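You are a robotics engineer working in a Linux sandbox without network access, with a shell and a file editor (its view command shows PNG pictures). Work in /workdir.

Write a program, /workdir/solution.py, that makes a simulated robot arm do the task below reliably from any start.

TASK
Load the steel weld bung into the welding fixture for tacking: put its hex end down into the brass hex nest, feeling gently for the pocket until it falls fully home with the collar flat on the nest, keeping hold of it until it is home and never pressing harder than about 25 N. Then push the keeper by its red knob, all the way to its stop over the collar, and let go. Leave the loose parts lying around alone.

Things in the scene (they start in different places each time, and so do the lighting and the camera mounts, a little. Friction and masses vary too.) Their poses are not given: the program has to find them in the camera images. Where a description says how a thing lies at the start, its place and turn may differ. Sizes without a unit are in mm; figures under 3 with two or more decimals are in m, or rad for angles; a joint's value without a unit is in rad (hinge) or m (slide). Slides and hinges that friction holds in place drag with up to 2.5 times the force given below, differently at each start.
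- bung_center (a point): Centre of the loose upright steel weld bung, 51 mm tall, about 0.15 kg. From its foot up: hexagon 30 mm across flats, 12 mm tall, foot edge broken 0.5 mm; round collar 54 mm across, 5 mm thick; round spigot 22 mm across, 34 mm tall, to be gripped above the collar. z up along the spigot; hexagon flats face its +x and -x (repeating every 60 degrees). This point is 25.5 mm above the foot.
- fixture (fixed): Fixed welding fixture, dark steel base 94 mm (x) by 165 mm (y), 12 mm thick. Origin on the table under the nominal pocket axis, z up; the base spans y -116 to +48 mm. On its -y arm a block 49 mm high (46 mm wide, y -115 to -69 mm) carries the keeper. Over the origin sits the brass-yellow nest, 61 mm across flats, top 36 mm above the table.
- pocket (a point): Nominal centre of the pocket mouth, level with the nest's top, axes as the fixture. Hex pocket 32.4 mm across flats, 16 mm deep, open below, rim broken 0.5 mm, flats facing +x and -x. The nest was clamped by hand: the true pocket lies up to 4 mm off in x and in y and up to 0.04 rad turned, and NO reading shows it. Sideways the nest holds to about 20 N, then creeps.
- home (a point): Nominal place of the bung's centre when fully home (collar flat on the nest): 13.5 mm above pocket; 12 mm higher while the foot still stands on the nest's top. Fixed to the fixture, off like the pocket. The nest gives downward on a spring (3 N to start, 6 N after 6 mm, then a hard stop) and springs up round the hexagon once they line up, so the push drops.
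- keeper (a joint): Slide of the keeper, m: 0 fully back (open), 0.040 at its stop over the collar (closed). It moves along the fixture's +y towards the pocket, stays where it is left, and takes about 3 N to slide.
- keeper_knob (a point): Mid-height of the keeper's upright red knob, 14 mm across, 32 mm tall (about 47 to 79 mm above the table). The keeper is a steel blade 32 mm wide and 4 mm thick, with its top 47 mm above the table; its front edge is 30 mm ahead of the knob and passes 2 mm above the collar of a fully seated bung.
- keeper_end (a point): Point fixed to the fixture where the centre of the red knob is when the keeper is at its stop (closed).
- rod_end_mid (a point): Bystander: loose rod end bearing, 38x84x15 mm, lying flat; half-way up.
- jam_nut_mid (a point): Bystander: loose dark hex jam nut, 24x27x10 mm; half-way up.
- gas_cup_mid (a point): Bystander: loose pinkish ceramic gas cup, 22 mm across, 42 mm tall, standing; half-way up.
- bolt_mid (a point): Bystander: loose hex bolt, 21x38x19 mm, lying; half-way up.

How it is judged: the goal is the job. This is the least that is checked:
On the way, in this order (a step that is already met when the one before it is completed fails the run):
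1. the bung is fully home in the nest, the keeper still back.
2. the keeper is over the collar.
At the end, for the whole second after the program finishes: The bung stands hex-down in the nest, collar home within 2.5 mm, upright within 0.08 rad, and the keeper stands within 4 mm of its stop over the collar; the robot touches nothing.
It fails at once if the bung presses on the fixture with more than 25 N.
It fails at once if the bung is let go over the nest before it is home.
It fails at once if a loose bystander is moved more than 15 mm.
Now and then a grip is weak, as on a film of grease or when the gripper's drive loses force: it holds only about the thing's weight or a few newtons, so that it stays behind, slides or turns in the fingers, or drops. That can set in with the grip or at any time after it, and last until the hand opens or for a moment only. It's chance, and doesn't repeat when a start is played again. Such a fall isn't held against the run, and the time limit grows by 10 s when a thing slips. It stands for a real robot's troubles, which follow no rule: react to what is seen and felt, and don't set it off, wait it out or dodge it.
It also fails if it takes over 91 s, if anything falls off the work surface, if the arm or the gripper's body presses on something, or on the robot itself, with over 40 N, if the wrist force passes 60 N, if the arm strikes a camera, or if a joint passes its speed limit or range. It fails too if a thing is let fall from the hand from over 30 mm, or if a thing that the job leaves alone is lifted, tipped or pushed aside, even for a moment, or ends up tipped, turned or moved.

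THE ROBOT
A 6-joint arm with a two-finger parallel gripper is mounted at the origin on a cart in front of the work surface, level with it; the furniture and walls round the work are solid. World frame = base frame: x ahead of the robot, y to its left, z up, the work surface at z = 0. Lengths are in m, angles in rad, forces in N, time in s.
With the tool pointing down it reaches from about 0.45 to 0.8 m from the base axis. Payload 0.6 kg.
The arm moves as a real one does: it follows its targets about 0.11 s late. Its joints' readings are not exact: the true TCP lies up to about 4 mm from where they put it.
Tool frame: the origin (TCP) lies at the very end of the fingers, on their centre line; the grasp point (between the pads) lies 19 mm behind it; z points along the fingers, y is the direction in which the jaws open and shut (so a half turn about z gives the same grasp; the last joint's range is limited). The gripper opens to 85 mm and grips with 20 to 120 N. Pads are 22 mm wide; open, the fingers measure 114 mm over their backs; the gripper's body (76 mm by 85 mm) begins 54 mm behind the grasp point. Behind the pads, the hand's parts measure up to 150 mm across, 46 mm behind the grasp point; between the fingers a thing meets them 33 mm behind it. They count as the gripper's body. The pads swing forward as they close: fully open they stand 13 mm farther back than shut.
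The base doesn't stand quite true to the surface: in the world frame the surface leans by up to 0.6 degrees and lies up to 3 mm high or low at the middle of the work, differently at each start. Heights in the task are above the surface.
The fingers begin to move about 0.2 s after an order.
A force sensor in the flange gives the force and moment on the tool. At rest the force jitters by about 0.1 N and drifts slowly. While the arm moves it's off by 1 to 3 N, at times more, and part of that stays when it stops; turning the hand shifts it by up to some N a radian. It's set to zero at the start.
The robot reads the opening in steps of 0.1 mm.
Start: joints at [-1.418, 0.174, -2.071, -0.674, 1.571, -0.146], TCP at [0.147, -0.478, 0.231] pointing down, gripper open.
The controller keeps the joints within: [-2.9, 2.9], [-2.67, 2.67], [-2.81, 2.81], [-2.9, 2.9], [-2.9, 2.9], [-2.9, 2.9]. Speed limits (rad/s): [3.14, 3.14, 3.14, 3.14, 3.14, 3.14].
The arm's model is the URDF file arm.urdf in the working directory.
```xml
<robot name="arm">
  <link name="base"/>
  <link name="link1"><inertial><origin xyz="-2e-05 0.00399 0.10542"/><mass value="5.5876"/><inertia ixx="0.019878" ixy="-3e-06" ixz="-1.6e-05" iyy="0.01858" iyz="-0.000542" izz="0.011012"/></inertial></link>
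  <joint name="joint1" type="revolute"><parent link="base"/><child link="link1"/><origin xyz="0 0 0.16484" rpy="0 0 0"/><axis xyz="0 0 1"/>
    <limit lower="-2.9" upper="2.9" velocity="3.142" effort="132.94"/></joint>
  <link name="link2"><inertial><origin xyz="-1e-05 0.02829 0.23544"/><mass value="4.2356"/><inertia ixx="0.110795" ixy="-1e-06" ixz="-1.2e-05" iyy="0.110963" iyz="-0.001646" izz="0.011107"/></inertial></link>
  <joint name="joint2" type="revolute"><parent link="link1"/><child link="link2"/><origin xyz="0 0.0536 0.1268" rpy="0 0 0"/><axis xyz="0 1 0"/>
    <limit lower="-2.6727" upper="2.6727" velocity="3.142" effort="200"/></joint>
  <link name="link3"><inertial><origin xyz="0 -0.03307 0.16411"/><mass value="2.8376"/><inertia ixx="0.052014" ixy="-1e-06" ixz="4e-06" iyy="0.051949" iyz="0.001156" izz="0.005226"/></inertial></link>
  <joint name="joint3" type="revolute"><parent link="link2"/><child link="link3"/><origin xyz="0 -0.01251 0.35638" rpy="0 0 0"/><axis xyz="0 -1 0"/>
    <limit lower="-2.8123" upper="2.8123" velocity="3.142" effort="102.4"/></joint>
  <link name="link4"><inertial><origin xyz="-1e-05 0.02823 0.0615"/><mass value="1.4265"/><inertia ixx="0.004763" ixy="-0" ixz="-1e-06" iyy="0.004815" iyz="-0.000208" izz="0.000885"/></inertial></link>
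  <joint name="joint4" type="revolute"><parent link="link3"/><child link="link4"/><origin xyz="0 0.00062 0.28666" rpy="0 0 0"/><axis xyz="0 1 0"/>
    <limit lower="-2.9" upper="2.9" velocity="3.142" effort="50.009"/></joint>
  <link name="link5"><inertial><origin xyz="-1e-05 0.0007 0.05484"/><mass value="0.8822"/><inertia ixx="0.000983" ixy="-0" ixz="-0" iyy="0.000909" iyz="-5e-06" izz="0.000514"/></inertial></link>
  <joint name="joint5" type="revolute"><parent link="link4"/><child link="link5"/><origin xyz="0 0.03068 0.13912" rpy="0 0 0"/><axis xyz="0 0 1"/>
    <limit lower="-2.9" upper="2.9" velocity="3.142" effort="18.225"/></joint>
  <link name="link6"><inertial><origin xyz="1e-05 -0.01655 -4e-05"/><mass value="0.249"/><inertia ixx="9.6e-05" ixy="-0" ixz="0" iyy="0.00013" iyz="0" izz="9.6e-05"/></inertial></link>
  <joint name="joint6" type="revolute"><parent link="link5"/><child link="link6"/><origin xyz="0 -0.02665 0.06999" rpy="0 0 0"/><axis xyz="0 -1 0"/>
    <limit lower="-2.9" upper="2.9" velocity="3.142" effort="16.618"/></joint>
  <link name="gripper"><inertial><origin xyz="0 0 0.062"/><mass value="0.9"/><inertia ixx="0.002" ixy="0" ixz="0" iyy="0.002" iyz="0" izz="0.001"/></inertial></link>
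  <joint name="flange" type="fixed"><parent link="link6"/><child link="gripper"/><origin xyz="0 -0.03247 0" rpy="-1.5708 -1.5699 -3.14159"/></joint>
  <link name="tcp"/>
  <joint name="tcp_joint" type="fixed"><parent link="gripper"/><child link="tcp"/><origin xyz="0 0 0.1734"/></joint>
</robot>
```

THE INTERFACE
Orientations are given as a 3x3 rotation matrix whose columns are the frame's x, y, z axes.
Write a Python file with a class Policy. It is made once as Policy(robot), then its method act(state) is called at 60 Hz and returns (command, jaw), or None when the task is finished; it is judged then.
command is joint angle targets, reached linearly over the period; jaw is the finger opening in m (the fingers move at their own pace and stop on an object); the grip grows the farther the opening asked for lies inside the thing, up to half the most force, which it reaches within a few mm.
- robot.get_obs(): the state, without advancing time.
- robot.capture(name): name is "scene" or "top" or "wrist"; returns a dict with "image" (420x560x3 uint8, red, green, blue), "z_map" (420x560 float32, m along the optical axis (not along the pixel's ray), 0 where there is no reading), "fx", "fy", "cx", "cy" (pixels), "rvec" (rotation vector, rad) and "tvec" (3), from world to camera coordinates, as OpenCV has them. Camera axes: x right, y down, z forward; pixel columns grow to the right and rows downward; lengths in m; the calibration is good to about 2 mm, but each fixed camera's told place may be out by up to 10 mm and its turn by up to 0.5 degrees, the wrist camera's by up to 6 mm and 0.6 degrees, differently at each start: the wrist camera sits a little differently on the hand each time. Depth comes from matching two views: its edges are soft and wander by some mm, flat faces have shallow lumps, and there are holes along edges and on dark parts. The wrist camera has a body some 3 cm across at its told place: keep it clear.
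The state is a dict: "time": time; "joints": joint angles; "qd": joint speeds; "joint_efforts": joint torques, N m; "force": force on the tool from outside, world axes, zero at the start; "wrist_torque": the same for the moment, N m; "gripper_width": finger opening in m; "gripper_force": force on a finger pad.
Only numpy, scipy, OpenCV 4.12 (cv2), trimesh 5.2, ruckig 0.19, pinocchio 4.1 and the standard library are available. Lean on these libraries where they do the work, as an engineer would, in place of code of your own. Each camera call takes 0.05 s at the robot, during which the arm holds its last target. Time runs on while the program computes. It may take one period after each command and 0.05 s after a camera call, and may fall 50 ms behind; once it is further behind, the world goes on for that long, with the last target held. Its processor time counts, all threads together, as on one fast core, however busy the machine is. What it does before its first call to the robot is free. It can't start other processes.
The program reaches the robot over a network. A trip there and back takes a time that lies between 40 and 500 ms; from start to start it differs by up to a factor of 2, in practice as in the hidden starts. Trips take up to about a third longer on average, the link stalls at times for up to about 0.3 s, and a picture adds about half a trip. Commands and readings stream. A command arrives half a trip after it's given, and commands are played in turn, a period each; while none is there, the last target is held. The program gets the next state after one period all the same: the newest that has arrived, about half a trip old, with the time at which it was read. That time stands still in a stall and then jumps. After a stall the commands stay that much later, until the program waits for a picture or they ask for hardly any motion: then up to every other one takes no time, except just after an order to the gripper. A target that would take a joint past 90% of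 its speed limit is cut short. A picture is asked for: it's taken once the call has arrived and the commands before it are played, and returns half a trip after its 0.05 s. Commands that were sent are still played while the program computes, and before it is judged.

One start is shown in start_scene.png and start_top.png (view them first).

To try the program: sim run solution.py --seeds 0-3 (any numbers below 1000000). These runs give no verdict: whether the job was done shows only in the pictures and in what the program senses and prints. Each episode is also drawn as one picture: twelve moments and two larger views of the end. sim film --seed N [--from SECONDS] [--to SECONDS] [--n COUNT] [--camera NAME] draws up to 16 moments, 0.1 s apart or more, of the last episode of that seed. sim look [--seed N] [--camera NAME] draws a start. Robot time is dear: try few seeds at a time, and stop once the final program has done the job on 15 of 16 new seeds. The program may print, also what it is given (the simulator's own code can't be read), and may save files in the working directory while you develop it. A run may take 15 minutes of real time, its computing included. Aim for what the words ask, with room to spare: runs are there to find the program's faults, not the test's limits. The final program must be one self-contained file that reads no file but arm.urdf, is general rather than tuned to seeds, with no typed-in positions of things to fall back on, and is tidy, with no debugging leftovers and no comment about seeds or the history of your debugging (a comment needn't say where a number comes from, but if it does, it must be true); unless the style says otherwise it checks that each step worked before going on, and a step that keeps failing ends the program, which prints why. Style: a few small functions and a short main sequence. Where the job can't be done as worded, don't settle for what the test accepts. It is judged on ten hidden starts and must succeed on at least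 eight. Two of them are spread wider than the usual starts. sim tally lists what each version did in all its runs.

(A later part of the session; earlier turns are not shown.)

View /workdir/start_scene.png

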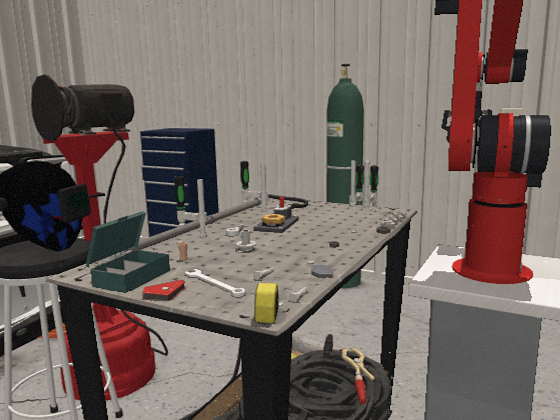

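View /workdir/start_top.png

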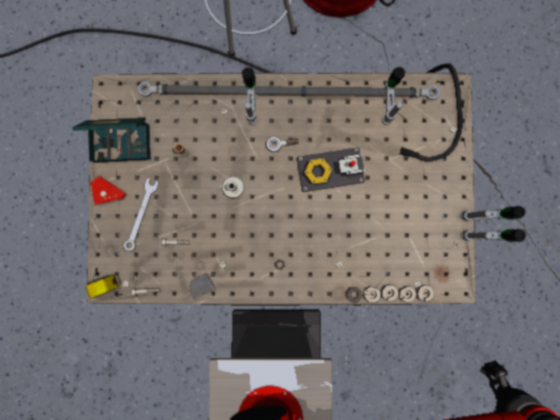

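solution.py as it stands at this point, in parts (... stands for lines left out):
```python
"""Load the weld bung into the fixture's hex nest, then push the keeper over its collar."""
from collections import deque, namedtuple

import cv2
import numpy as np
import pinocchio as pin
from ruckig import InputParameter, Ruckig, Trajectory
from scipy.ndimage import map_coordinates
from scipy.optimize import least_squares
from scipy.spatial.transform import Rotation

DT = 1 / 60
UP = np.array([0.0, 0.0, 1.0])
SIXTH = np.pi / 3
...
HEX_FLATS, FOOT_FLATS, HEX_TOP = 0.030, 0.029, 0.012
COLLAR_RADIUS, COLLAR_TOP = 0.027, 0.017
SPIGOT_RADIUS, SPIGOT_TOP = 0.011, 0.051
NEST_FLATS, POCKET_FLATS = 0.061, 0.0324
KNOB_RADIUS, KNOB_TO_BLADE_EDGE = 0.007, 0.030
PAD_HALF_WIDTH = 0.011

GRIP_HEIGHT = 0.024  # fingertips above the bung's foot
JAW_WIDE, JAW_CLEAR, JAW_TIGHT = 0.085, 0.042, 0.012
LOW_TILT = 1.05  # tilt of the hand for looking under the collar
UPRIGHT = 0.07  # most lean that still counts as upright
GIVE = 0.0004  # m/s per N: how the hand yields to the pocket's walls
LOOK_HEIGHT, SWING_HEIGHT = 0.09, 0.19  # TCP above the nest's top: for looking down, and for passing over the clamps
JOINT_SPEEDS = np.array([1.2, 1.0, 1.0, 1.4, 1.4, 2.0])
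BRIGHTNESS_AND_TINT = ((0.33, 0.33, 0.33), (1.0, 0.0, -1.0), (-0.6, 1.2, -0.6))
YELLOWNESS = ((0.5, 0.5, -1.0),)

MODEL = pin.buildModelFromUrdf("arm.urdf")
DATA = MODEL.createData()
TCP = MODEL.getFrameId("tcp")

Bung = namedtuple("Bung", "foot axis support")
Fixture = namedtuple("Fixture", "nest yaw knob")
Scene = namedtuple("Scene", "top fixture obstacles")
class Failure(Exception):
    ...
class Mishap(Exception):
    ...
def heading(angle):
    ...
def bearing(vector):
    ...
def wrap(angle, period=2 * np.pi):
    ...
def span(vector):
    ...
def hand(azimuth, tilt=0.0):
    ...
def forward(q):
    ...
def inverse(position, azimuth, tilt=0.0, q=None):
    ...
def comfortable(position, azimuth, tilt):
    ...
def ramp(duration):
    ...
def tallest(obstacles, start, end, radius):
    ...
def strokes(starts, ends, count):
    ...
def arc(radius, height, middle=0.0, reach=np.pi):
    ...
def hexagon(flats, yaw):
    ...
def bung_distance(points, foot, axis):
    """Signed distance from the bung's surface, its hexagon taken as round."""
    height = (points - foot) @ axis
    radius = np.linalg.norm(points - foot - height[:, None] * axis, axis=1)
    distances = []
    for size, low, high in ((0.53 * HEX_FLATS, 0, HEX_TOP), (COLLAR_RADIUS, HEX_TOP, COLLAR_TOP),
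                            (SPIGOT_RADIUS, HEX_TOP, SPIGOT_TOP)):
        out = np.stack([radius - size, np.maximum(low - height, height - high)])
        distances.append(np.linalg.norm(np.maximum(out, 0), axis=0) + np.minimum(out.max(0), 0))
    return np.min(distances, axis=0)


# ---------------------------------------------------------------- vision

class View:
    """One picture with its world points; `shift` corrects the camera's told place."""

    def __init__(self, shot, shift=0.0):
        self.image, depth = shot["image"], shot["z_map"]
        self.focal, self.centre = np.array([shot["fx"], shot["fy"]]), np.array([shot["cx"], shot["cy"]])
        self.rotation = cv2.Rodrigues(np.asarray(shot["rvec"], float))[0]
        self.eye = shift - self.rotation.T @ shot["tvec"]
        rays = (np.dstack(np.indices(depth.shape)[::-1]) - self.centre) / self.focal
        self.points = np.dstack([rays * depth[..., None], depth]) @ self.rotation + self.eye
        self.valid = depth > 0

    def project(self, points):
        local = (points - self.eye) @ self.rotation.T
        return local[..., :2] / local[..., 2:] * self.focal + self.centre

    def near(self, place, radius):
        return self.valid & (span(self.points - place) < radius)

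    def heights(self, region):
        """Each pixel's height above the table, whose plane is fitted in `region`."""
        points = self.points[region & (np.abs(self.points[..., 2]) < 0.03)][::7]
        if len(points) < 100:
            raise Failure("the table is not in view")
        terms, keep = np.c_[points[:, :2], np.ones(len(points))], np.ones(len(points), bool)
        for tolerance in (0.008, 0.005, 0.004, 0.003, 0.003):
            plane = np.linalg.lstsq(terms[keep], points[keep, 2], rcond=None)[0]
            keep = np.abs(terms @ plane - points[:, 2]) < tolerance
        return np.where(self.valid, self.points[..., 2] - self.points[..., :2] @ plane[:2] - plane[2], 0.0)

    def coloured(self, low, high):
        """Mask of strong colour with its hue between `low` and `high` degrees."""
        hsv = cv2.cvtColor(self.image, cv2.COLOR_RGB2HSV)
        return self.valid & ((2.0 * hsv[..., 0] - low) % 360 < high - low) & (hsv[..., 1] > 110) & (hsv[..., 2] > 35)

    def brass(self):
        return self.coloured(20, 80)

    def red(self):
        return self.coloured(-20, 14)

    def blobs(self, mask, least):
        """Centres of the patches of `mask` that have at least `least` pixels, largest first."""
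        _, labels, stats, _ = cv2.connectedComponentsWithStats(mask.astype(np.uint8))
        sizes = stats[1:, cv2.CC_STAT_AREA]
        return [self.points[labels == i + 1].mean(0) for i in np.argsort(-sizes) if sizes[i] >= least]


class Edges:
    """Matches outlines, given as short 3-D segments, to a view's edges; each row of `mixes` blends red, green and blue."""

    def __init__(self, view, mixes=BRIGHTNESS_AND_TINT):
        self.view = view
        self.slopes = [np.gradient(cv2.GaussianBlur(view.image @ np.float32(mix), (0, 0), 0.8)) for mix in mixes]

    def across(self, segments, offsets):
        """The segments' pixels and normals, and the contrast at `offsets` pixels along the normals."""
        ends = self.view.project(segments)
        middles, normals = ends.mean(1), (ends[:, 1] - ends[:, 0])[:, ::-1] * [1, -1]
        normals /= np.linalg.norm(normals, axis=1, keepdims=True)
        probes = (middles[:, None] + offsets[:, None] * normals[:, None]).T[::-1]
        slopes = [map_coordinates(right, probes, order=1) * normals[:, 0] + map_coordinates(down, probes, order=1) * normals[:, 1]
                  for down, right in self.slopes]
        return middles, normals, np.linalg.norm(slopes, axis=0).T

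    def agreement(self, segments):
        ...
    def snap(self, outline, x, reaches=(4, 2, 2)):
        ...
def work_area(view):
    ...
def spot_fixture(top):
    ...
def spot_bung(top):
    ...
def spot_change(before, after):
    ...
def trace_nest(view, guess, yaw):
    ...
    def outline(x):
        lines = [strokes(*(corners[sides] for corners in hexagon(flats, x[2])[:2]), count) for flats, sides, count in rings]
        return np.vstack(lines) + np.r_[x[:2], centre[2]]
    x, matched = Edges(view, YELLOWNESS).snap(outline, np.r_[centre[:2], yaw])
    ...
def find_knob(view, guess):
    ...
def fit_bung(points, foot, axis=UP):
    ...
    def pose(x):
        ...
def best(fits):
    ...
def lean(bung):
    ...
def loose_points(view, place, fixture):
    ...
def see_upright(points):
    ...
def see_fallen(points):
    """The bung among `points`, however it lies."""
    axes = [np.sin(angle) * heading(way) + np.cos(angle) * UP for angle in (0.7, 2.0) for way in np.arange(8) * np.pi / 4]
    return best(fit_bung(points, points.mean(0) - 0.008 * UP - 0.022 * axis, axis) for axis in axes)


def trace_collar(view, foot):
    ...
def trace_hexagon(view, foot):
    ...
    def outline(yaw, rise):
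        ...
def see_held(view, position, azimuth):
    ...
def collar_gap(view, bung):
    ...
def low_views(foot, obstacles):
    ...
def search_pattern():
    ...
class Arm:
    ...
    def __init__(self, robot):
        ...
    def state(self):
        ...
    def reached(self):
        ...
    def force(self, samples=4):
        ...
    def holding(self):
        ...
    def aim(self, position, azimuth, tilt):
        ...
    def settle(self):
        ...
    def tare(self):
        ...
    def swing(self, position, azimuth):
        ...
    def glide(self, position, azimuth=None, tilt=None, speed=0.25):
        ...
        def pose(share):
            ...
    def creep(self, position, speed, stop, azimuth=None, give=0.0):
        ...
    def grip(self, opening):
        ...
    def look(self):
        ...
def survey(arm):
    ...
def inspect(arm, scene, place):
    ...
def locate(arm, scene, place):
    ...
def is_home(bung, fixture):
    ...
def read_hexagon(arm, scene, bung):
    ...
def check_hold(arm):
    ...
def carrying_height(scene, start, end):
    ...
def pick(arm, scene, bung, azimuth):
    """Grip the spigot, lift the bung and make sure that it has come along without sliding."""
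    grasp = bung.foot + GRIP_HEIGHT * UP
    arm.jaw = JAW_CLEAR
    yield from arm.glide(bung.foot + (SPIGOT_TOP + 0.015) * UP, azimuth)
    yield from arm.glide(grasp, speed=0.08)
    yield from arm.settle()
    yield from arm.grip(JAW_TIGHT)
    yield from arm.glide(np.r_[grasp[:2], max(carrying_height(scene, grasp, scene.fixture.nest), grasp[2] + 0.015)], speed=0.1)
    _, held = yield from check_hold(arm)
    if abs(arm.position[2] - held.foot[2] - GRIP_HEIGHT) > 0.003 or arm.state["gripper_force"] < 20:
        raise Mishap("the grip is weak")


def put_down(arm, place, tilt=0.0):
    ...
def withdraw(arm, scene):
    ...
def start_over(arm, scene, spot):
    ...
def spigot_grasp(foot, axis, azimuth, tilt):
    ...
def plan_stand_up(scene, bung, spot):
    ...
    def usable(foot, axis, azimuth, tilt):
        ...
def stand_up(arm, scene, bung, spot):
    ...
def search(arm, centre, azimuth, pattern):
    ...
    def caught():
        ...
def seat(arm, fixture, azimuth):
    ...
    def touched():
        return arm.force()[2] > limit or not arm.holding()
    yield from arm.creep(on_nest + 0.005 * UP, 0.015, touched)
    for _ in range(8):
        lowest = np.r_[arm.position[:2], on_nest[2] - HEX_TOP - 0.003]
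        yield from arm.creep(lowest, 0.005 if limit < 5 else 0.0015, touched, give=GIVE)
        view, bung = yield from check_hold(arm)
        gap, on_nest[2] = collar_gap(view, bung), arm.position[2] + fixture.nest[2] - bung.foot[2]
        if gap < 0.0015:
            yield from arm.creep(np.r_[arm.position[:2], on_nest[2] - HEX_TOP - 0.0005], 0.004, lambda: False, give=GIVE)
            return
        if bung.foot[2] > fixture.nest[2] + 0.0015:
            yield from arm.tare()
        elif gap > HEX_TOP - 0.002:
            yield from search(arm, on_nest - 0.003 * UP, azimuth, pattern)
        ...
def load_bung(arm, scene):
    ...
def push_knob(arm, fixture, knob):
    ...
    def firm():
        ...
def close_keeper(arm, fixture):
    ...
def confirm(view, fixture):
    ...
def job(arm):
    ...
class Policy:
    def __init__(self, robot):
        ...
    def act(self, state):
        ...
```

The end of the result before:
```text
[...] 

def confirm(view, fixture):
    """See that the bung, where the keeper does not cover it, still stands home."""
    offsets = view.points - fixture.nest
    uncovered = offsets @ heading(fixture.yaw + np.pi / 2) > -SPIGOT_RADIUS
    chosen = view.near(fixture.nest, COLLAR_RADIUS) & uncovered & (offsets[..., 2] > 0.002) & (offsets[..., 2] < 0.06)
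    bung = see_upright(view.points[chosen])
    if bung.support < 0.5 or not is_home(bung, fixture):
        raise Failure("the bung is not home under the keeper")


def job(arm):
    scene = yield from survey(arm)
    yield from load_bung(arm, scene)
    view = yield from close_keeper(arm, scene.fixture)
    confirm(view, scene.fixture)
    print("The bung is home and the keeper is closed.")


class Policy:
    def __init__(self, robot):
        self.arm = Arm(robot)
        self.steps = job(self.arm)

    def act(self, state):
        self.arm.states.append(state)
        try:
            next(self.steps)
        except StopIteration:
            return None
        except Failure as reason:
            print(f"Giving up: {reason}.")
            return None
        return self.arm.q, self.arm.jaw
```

```bash
cd /workdir; python - <<'E'
s=open('solution.py').read()
def rep(a,b):
    global s
    assert s.count(a)==1,(a,s.count(a)); s=s.replace(a,b)
rep('''"""Load the weld bung into the fixture's hex nest, then push the keeper over its collar."""''','''"""Load the weld bung into the fixture's hex nest, then push the keeper over its collar.

The top camera finds the parts and the wrist camera measures them, looking under the collar for the hexagon's turn.
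The bung is lowered by feel and let go once its collar is seen on the nest. The main sequence is `job`, at the end.
"""''')
rep("    yield from arm.glide(np.r_[grasp[:2], max(carrying_height(scene, grasp, scene.fixture.nest), grasp[2] + 0.015)], speed=0.1)\n",
"    height = max(carrying_height(scene, grasp, scene.fixture.nest), grasp[2] + 0.015)\n    yield from arm.glide(np.r_[grasp[:2], height], speed=0.1)\n")
rep("""            yield from arm.creep(np.r_[arm.position[:2], on_nest[2] - HEX_TOP - 0.0005], 0.004, lambda: False, give=GIVE)
            return
        if bung.foot[2] > fixture.nest[2] + 0.0015:
            yield from arm.tare()
        elif gap > HEX_TOP - 0.002:
""","""            resting = np.r_[arm.position[:2], on_nest[2] - HEX_TOP - 0.0005]
            yield from arm.creep(resting, 0.004, lambda: False, give=GIVE)
            return
        if bung.foot[2] > fixture.nest[2] + 0.0015:  # still in the air, so the force reading has drifted
            yield from arm.tare()
        elif gap > HEX_TOP - 0.002:  # the foot stands on the nest's top
""")
rep("""        slopes = [map_coordinates(right, probes, order=1) * normals[:, 0] + map_coordinates(down, probes, order=1) * normals[:, 1]
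                  for down, right in self.slopes]""","""        slopes = [map_coordinates(right, probes, order=1) * normals[:, 0]
                  + map_coordinates(down, probes, order=1) * normals[:, 1] for down, right in self.slopes]""")
rep("""Matches outlines, given as short 3-D segments, to a view's edges; each row of `mixes` blends red, green and blue.""","""Matches outlines, given as short 3-D segments, to edges in the `mixes` of a view's red, green and blue.""")
rep("""        lines = [strokes(*(corners[sides] for corners in hexagon(flats, x[2])[:2]), count) for flats, sides, count in rings]
""","""        lines = [strokes(*(corners[sides] for corners in hexagon(flats, x[2])[:2]), count)
                 for flats, sides, count in rings]
""")
rep("""    axes = [np.sin(angle) * heading(way) + np.cos(angle) * UP for angle in (0.7, 2.0) for way in np.arange(8) * np.pi / 4]
""","""    axes = [np.sin(angle) * heading(way) + np.cos(angle) * UP
            for angle in (0.7, 2.0) for way in np.arange(8) * np.pi / 4]
""")
rep("\nJOINT_SPEEDS = np.array([1.2, 1.0, 1.0, 1.4, 1.4, 2.0])\n","\nJOINT_SPEEDS = np.array([1.2, 1.0, 1.0, 1.4, 1.4, 2.0])  # rad/s, in free moves\n")
open('solution.py','w').write(s)
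E
awk 'length>120' solution.py; sed -n 1,55p solution.py; sim run solution.py --seeds 200-207
```

```text
"""Load the weld bung into the fixture's hex nest, then push the keeper over its collar.

The top camera finds the parts and the wrist camera measures them, looking under the collar for the hexagon's turn.
The bung is lowered by feel and let go once its collar is seen on the nest. The main sequence is `job`, at the end.
"""
from collections import deque, namedtuple

import cv2
import numpy as np
import pinocchio as pin
from ruckig import InputParameter, Ruckig, Trajectory
from scipy.ndimage import map_coordinates
from scipy.optimize import least_squares
from scipy.spatial.transform import Rotation

DT = 1 / 60
UP = np.array([0.0, 0.0, 1.0])
SIXTH = np.pi / 3

# Sizes of the parts, m. Heights on the bung count from its foot.
HEX_FLATS, FOOT_FLATS, HEX_TOP = 0.030, 0.029, 0.012
COLLAR_RADIUS, COLLAR_TOP = 0.027, 0.017
SPIGOT_RADIUS, SPIGOT_TOP = 0.011, 0.051
NEST_FLATS, POCKET_FLATS = 0.061, 0.0324
KNOB_RADIUS, KNOB_TO_BLADE_EDGE = 0.007, 0.030
PAD_HALF_WIDTH = 0.011

GRIP_HEIGHT = 0.024  # fingertips above the bung's foot
JAW_WIDE, JAW_CLEAR, JAW_TIGHT = 0.085, 0.042, 0.012
LOW_TILT = 1.05  # tilt of the hand for looking under the collar
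UPRIGHT = 0.07  # most lean that still counts as upright
GIVE = 0.0004  # m/s per N: how the hand yields to the pocket's walls
LOOK_HEIGHT, SWING_HEIGHT = 0.09, 0.19  # TCP above the nest's top: for looking down, and for passing over the clamps
JOINT_SPEEDS = np.array([1.2, 1.0, 1.0, 1.4, 1.4, 2.0])  # rad/s, in free moves
BRIGHTNESS_AND_TINT = ((0.33, 0.33, 0.33), (1.0, 0.0, -1.0), (-0.6, 1.2, -0.6))
YELLOWNESS = ((0.5, 0.5, -1.0),)

MODEL = pin.buildModelFromUrdf("arm.urdf")
DATA = MODEL.createData()
TCP = MODEL.getFrameId("tcp")

Bung = namedtuple("Bung", "foot axis support")
Fixture = namedtuple("Fixture", "nest yaw knob")
Scene = namedtuple("Scene", "top fixture obstacles")


class Failure(Exception):
    """A step did not work."""


class Mishap(Exception):
    """This try at loading the bung went wrong in a way that a fresh grip can put right."""


# ---------------------------------------------------------------- geometry and kinematics
seed 200: ran (45.46 s, 0.07 s of it while the program computed)
  peaks (forces smoothed over 0.04 s; joint_speed as a share of its limit): {'wrist_N': 20.24, 'joint_speed': 0.64}
  printed:
    The bung is home and the keeper is closed.
seed 201: ran (41.23 s, 0.07 s of it while the program computed)
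  peaks (forces smoothed over 0.04 s; joint_speed as a share of its limit): {'wrist_N': 22.14, 'joint_speed': 0.64}
  printed:
    The bung is home and the keeper is closed.
seed 202: ran (56.52 s, 0.07 s of it while the program computed)
  peaks (forces smoothed over 0.04 s; joint_speed as a share of its limit): {'wrist_N': 21.86, 'joint_speed': 0.64}
  printed:
    Starting over: the grip is weak.
    The bung is home and the keeper is closed.
seed 203: ran (54.03 s, 0.12 s of it while the program computed)
  peaks (forces smoothed over 0.04 s; joint_speed as a share of its limit): {'wrist_N': 19.77, 'joint_speed': 0.64}
  printed:
    Starting over: the bung is no longer in the fingers.
    The bung is home and the keeper is closed.
seed 204: ran (42.6 s, 0.12 s of it while the program computed)
  peaks (forces smoothed over 0.04 s; joint_speed as a share of its limit): {'wrist_N': 18.55, 'joint_speed': 0.64}
  printed:
    The bung is home and the keeper is closed.
seed 205: ran (40.98 s, 0.07 s of it while the program computed)
  peaks (forces smoothed over 0.04 s; joint_speed as a share of its limit): {'wrist_N': 18.13, 'joint_speed': 0.64}
  printed:
    The bung is home and the keeper is closed.
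seed 206: ran (47.25 s, 0.11 s of it while the program computed)
  peaks (forces smoothed over 0.04 s; joint_speed as a share of its limit): {'wrist_N': 18.93, 'joint_speed': 0.64}
  printed:
    The bung is home and the keeper is closed.
seed 207: ran (70.13 s, 0.12 s of it while the program computed)
  peaks (forces smoothed over 0.04 s; joint_speed as a share of its limit): {'wrist_N': 23.79, 'joint_speed': 0.64}
  printed:
    Starting over: the bung is no longer in the fingers.
    The bung is home and the keeper is closed.
seed 200 drawn, picture: /workdir/pics/film_80_200.png
seed 201 drawn, picture: /workdir/pics/film_80_201.png
seed 202 drawn, picture: /workdir/pics/film_80_202.png
seed 203 drawn, picture: /workdir/pics/film_80_203.png
seed 204 drawn, picture: /workdir/pics/film_80_204.png
seed 205 drawn, picture: /workdir/pics/film_80_205.png
seed 206 drawn, picture: /workdir/pics/film_80_206.png
seed 207 drawn, picture: /workdir/pics/film_80_207.png
8 run
```

View /workdir/pics/film_80_207.png

```bash
cd /workdir; sim run solution.py --seeds 208-215
```

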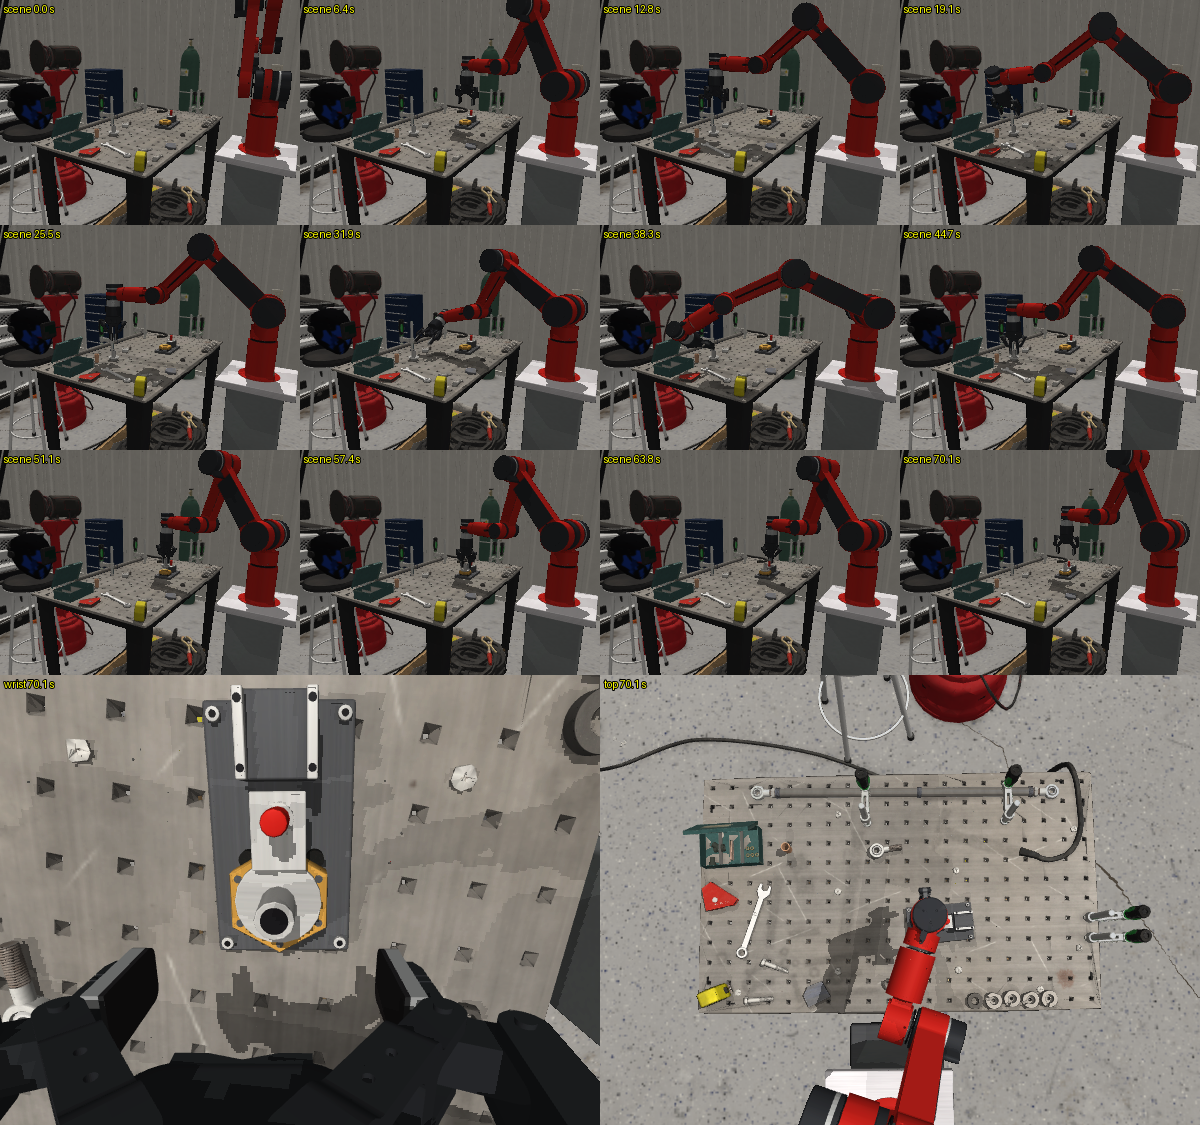

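```text
seed 208: ran (42.58 s, 0.12 s of it while the program computed)
  peaks (forces smoothed over 0.04 s; joint_speed as a share of its limit): {'wrist_N': 21.73, 'joint_speed': 0.64}
  printed:
    The bung is home and the keeper is closed.
seed 209: ran (43.49 s, 0.06 s of it while the program computed)
  peaks (forces smoothed over 0.04 s; joint_speed as a share of its limit): {'wrist_N': 18.39, 'joint_speed': 0.64}
  printed:
    The bung is home and the keeper is closed.
seed 210: ran (41.8 s, 0.06 s of it while the program computed)
  peaks (forces smoothed over 0.04 s; joint_speed as a share of its limit): {'wrist_N': 20.73, 'joint_speed': 0.64}
  printed:
    The bung is home and the keeper is closed.
seed 211: ran (41.47 s, 0.11 s of it while the program computed)
  peaks (forces smoothed over 0.04 s; joint_speed as a share of its limit): {'wrist_N': 22.86, 'joint_speed': 0.64}
  printed:
    The bung is home and the keeper is closed.
seed 212: ran (38.55 s, 0.06 s of it while the program computed)
  peaks (forces smoothed over 0.04 s; joint_speed as a share of its limit): {'wrist_N': 21.53, 'joint_speed': 0.64}
  printed:
    The bung is home and the keeper is closed.
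seed 213: ran (41.36 s, 0.11 s of it while the program computed)
  peaks (forces smoothed over 0.04 s; joint_speed as a share of its limit): {'wrist_N': 18.61, 'joint_speed': 0.64}
  printed:
    The bung is home and the keeper is closed.
seed 214: ran (85.82 s, 0.1 s of it while the program computed)
  peaks (forces smoothed over 0.04 s; joint_speed as a share of its limit): {'wrist_N': 28.62, 'joint_speed': 0.64}
  printed:
    Starting over: the grip is weak.
    Starting over: the bung is no longer in the fingers.
    The bung is home and the keeper is closed.
seed 215: ran (65.0 s, 0.11 s of it while the program computed)
  peaks (forces smoothed over 0.04 s; joint_speed as a share of its limit): {'wrist_N': 26.85, 'joint_speed': 0.64}
  printed:
    Starting over: the bung is no longer in the fingers.
    Starting over: the bung is no longer in the fingers.
    The bung is home and the keeper is closed.
seed 208 drawn, picture: /workdir/pics/film_88_208.png
seed 209 drawn, picture: /workdir/pics/film_88_209.png
seed 210 drawn, picture: /workdir/pics/film_88_210.png
seed 211 drawn, picture: /workdir/pics/film_88_211.png
seed 212 drawn, picture: /workdir/pics/film_88_212.png
seed 213 drawn, picture: /workdir/pics/film_88_213.png
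seed 214 drawn, picture: /workdir/pics/film_88_214.png
seed 215 drawn, picture: /workdir/pics/film_88_215.png
8 run
```

```bash
cd /workdir; for s in $(seq 200 215); do sim look --seed $s --camera top >/dev/null; done; python - <<'E'
import cv2,numpy as np,glob
W=[];T=[]
for s in range(200,216):
    im=cv2.imread(glob.glob(f'pics/film_*_{s}.png')[0]); w=im[675:1000,150:430].copy(); cv2.putText(w,str(s),(5,20),0,.7,(0,0,255),2); W.append(w)
    e=cv2.resize(im[675:,600:],(560,420)); a=cv2.imread(f'pics/look_{s}.png')
    t=np.hstack([a[110:310,130:350],e[110:310,130:350]]); cv2.putText(t,str(s),(5,20),0,.6,(0,0,255),2); T.append(t)
cv2.imwrite('pics/ends.png',np.vstack([np.hstack(W[i:i+8]) for i in (0,8)]))
cv2.imwrite('pics/by.png',np.vstack([np.hstack(T[i:i+4]) for i in (0,4,8,12)]))
E
sim film --seed 214 --from 14 --to 74 --n 16 --camera wrist; sim film --seed 215 --from 13 --to 53 --n 16 --camera wrist; sim tally | tail -15
```

View /workdir/pics/ends.png

View /workdir/pics/by.png

```text
picture: /workdir/pics/part_1_214.png
picture: /workdir/pics/part_2_215.png
versions 1-6: 17 runs
version 7, dev/try.py: 6 runs, on seeds 8-13; peak wrist force 28 N, highest fall 0 mm, largest shift of a thing to be left alone 0 mm
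version 8, dev/t_off.py: 1 runs, on seeds 14; peak wrist force 24 N, highest fall 0 mm, largest shift of a thing to be left alone 0 mm
version 9, dev/t_yaw.py: 1 runs, on seeds 15; peak wrist force 19 N, highest fall 0 mm, largest shift of a thing to be left alone 0 mm
version 10, dev/t_mid.py: 1 runs, on seeds 16; peak wrist force 19 N, highest fall 46 mm, largest shift of a thing to be left alone 0 mm
version 11, dev/t_edge.py: 1 runs, on seeds 17; peak wrist force 22 N, highest fall 21 mm, largest shift of a thing to be left alone 0 mm
version 12, dev/t_tip.py: 1 runs, on seeds 18; peak wrist force 19 N, highest fall 12 mm, largest shift of a thing to be left alone 0 mm
version 13, dev/t_lie.py: 1 runs, on seeds 19; peak wrist force 21 N, highest fall 23 mm, largest shift of a thing to be left alone 0 mm
version 14, dev/t_nest.py: 1 runs, on seeds 20; peak wrist force 22 N, highest fall 17 mm, largest shift of a thing to be left alone 0 mm
version 15, dev/t_lie.py: 1 runs, on seeds 21; peak wrist force 2 N, highest fall 0 mm, largest shift of a thing to be left alone 0 mm
version 16, dev/t_lie.py: 1 runs, on seeds 21; peak wrist force 9 N, highest fall 10 mm, largest shift of a thing to be left alone 0 mm
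version 17, dev/probe.py: 40 runs, on seeds 100-139; peak wrist force 0 N, highest fall 0 mm, largest shift of a thing to be left alone 0 mm
version 18, solution.py as it stands: 16 runs, on seeds 200-215; peak wrist force 29 N, highest fall 0 mm, largest shift of a thing to be left alone 0 mm
[ WARN:0@0.036] global loadsave.cpp:275 findDecoder imread_('pics/look_200.png'): can't open/read file: check file path/integrity
Traceback (most recent call last):
  File "<stdin>", line 6, in <module>
TypeError: 'NoneType' object is not subscriptable
```

```text
The path /workdir/pics/ends.png does not exist. Please provide a valid path.
```

```text
The path /workdir/pics/by.png does not exist. Please provide a valid path.
```

```bash
cd /workdir; python - <<'E'
import cv2,numpy as np,glob
W=[]
for s in range(200,216):
    im=cv2.imread(glob.glob(f'pics/film_*_{s}.png')[0]); w=im[675:1000,170:410].copy(); cv2.putText(w,str(s),(5,20),0,.7,(0,0,255),2); W.append(w)
cv2.imwrite('pics/ends.png',np.vstack([np.hstack(W[i:i+8]) for i in (0,8)]))
E
```

View /workdir/pics/ends.png

View /workdir/pics/part_1_214.png

View /workdir/pics/part_2_215.png

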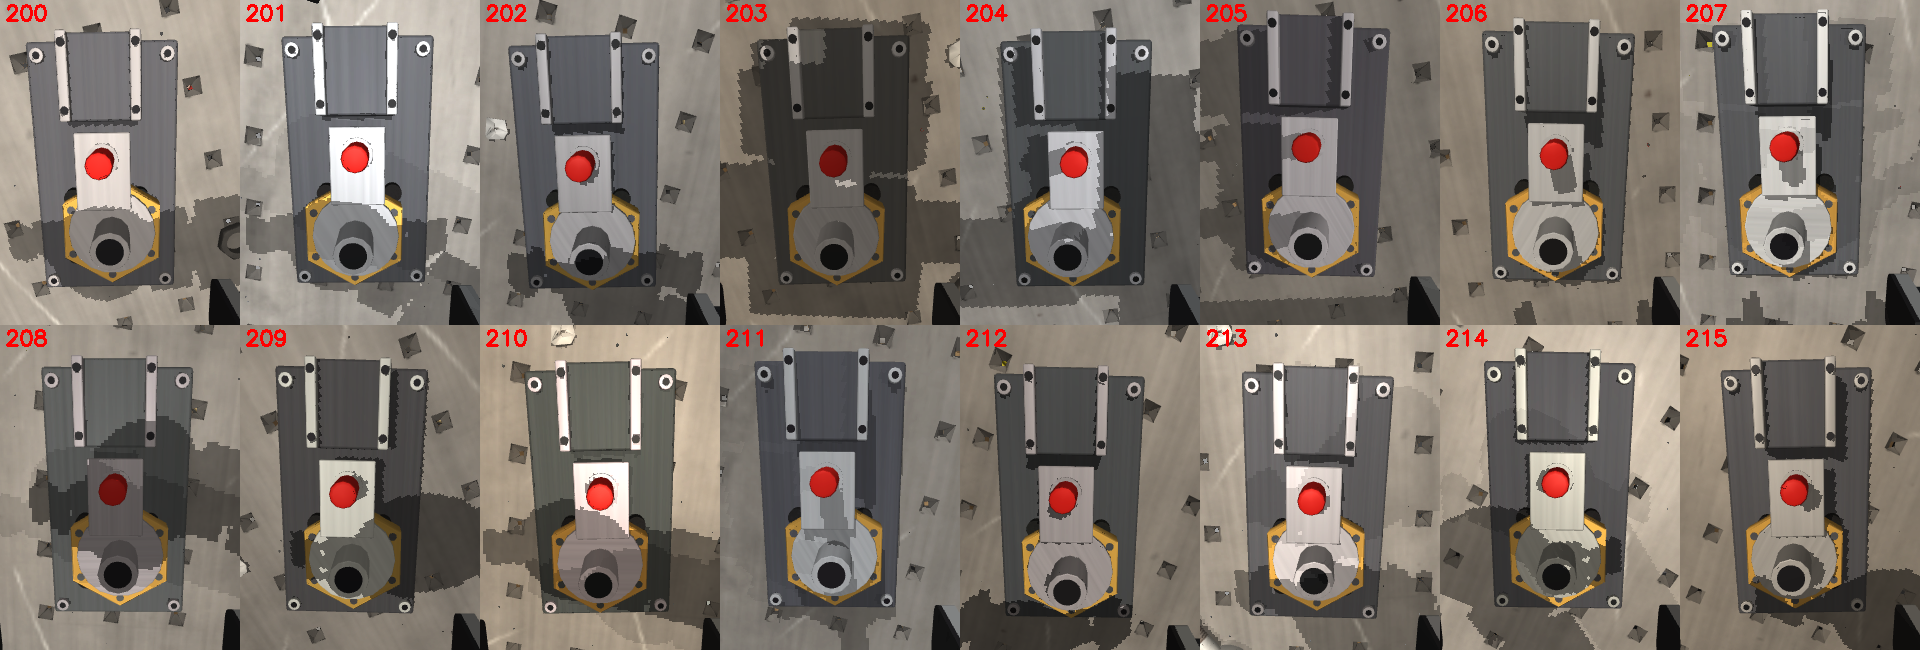

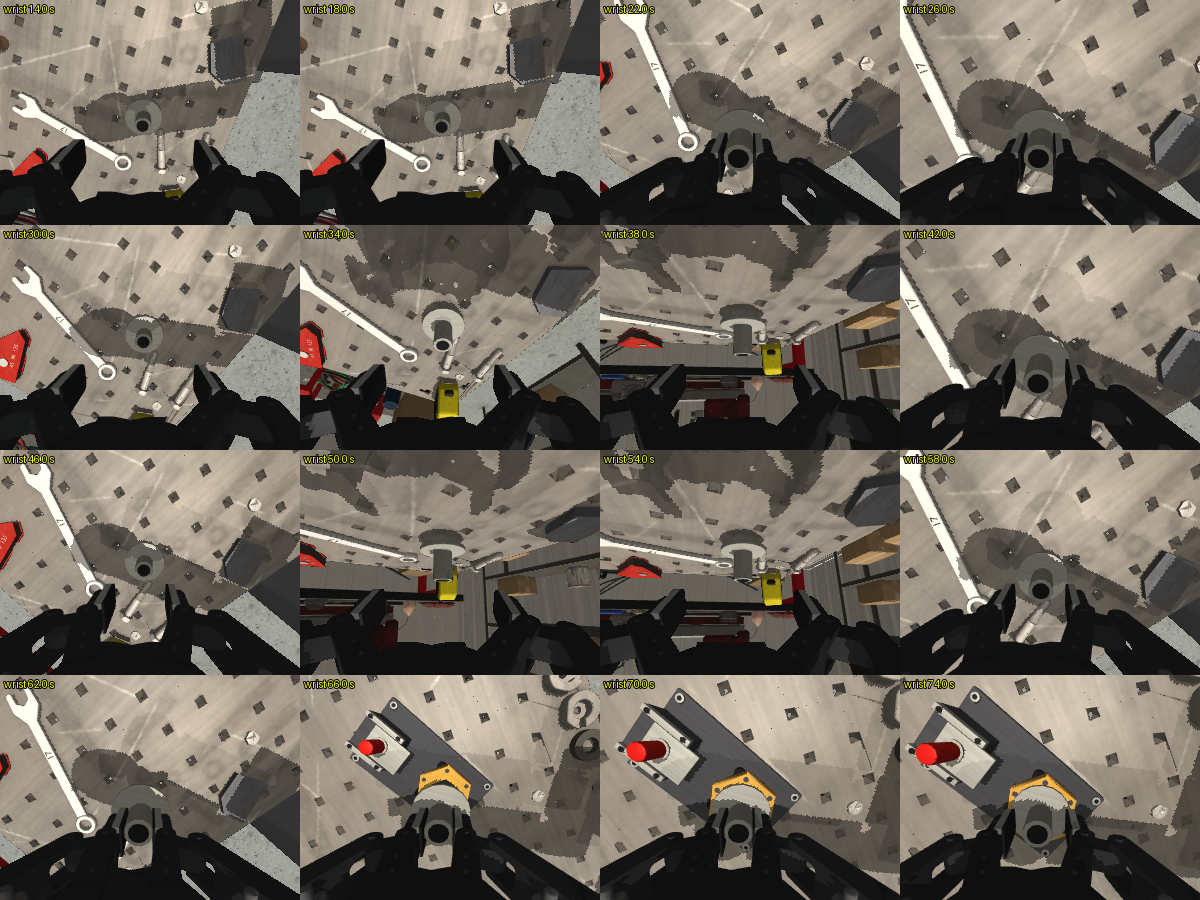

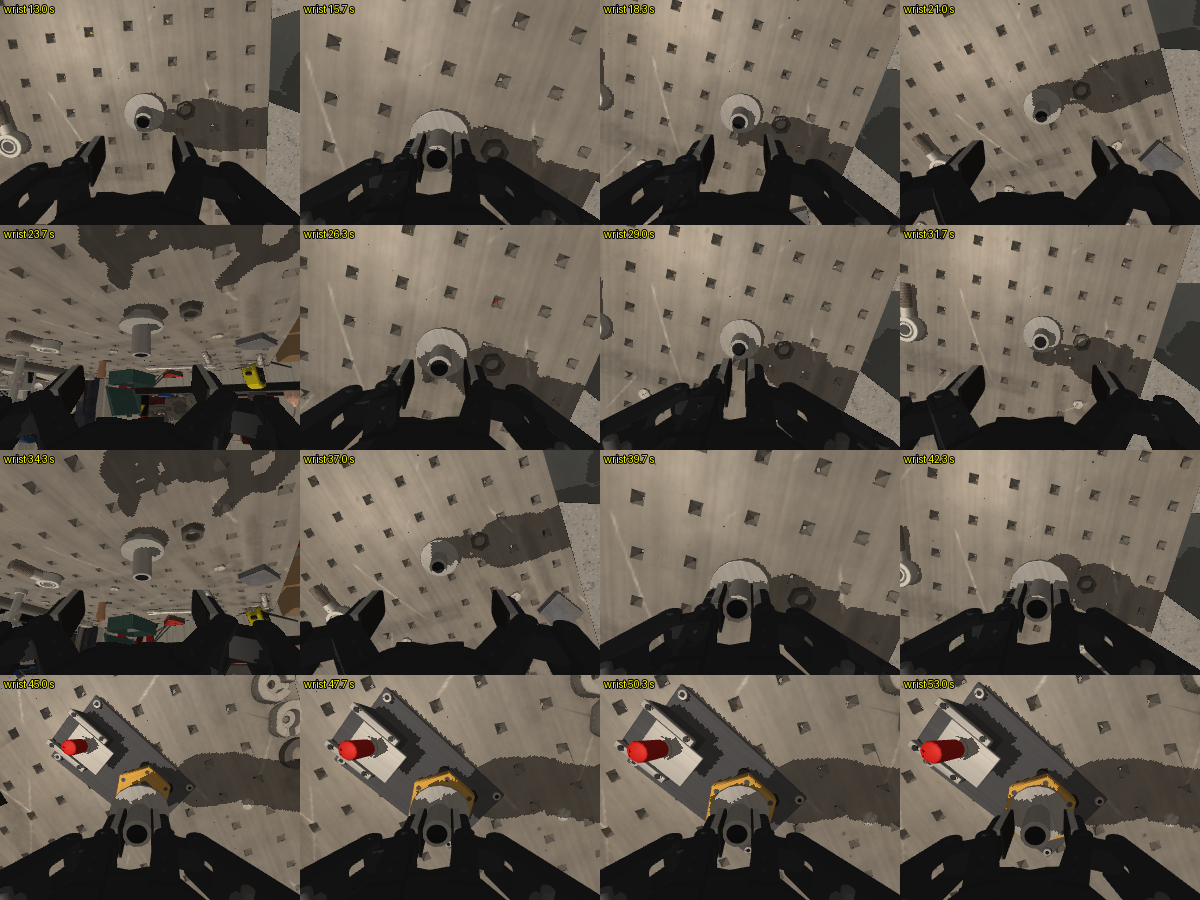

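```bash
cd /workdir; python - <<'E'
from solution import *
import pickle,glob
for f in sorted(glob.glob('dev/log_??????.pkl')):
    caps,log=pickle.load(open(f,'rb'))
    F=np.array([np.linalg.norm(l[3]['force']-l[2]) for l in log]); J=np.array([l[1] for l in log])
    print(f[8:14],'holding %.1f'%F[J==JAW_TIGHT].max(),'keeper %.1f'%F[J==0].max(initial=0))
E
grep -n -i "seed\|debug\|pickle\|open(" solution.py; rm -rf __pycache__; sim tally | tail -1
```

```text
065363 holding 6.6 keeper 21.3
128092 holding 7.0 keeper 19.6
321220 holding 6.7 keeper 28.6
396023 holding 4.9 keeper 23.1
540644 holding 5.9 keeper 25.7
581176 holding 4.3 keeper 22.7
610931 holding 6.4 keeper 17.1
613245 holding 5.0 keeper 18.7
684027 holding 5.7 keeper 24.1
765243 holding 5.8 keeper 0.0
798518 holding 5.2 keeper 19.3
799834 holding 5.4 keeper 22.2
870440 holding 4.3 keeper 17.2
871292 holding 4.4 keeper 19.5
893207 holding 6.2 keeper 19.3
896615 holding 4.3 keeper 17.8
943168 holding 10.0 keeper 18.6
version 18, solution.py as it stands: 16 runs, on seeds 200-215; peak wrist force 29 N, highest fall 0 mm, largest shift of a thing to be left alone 0 mm
```

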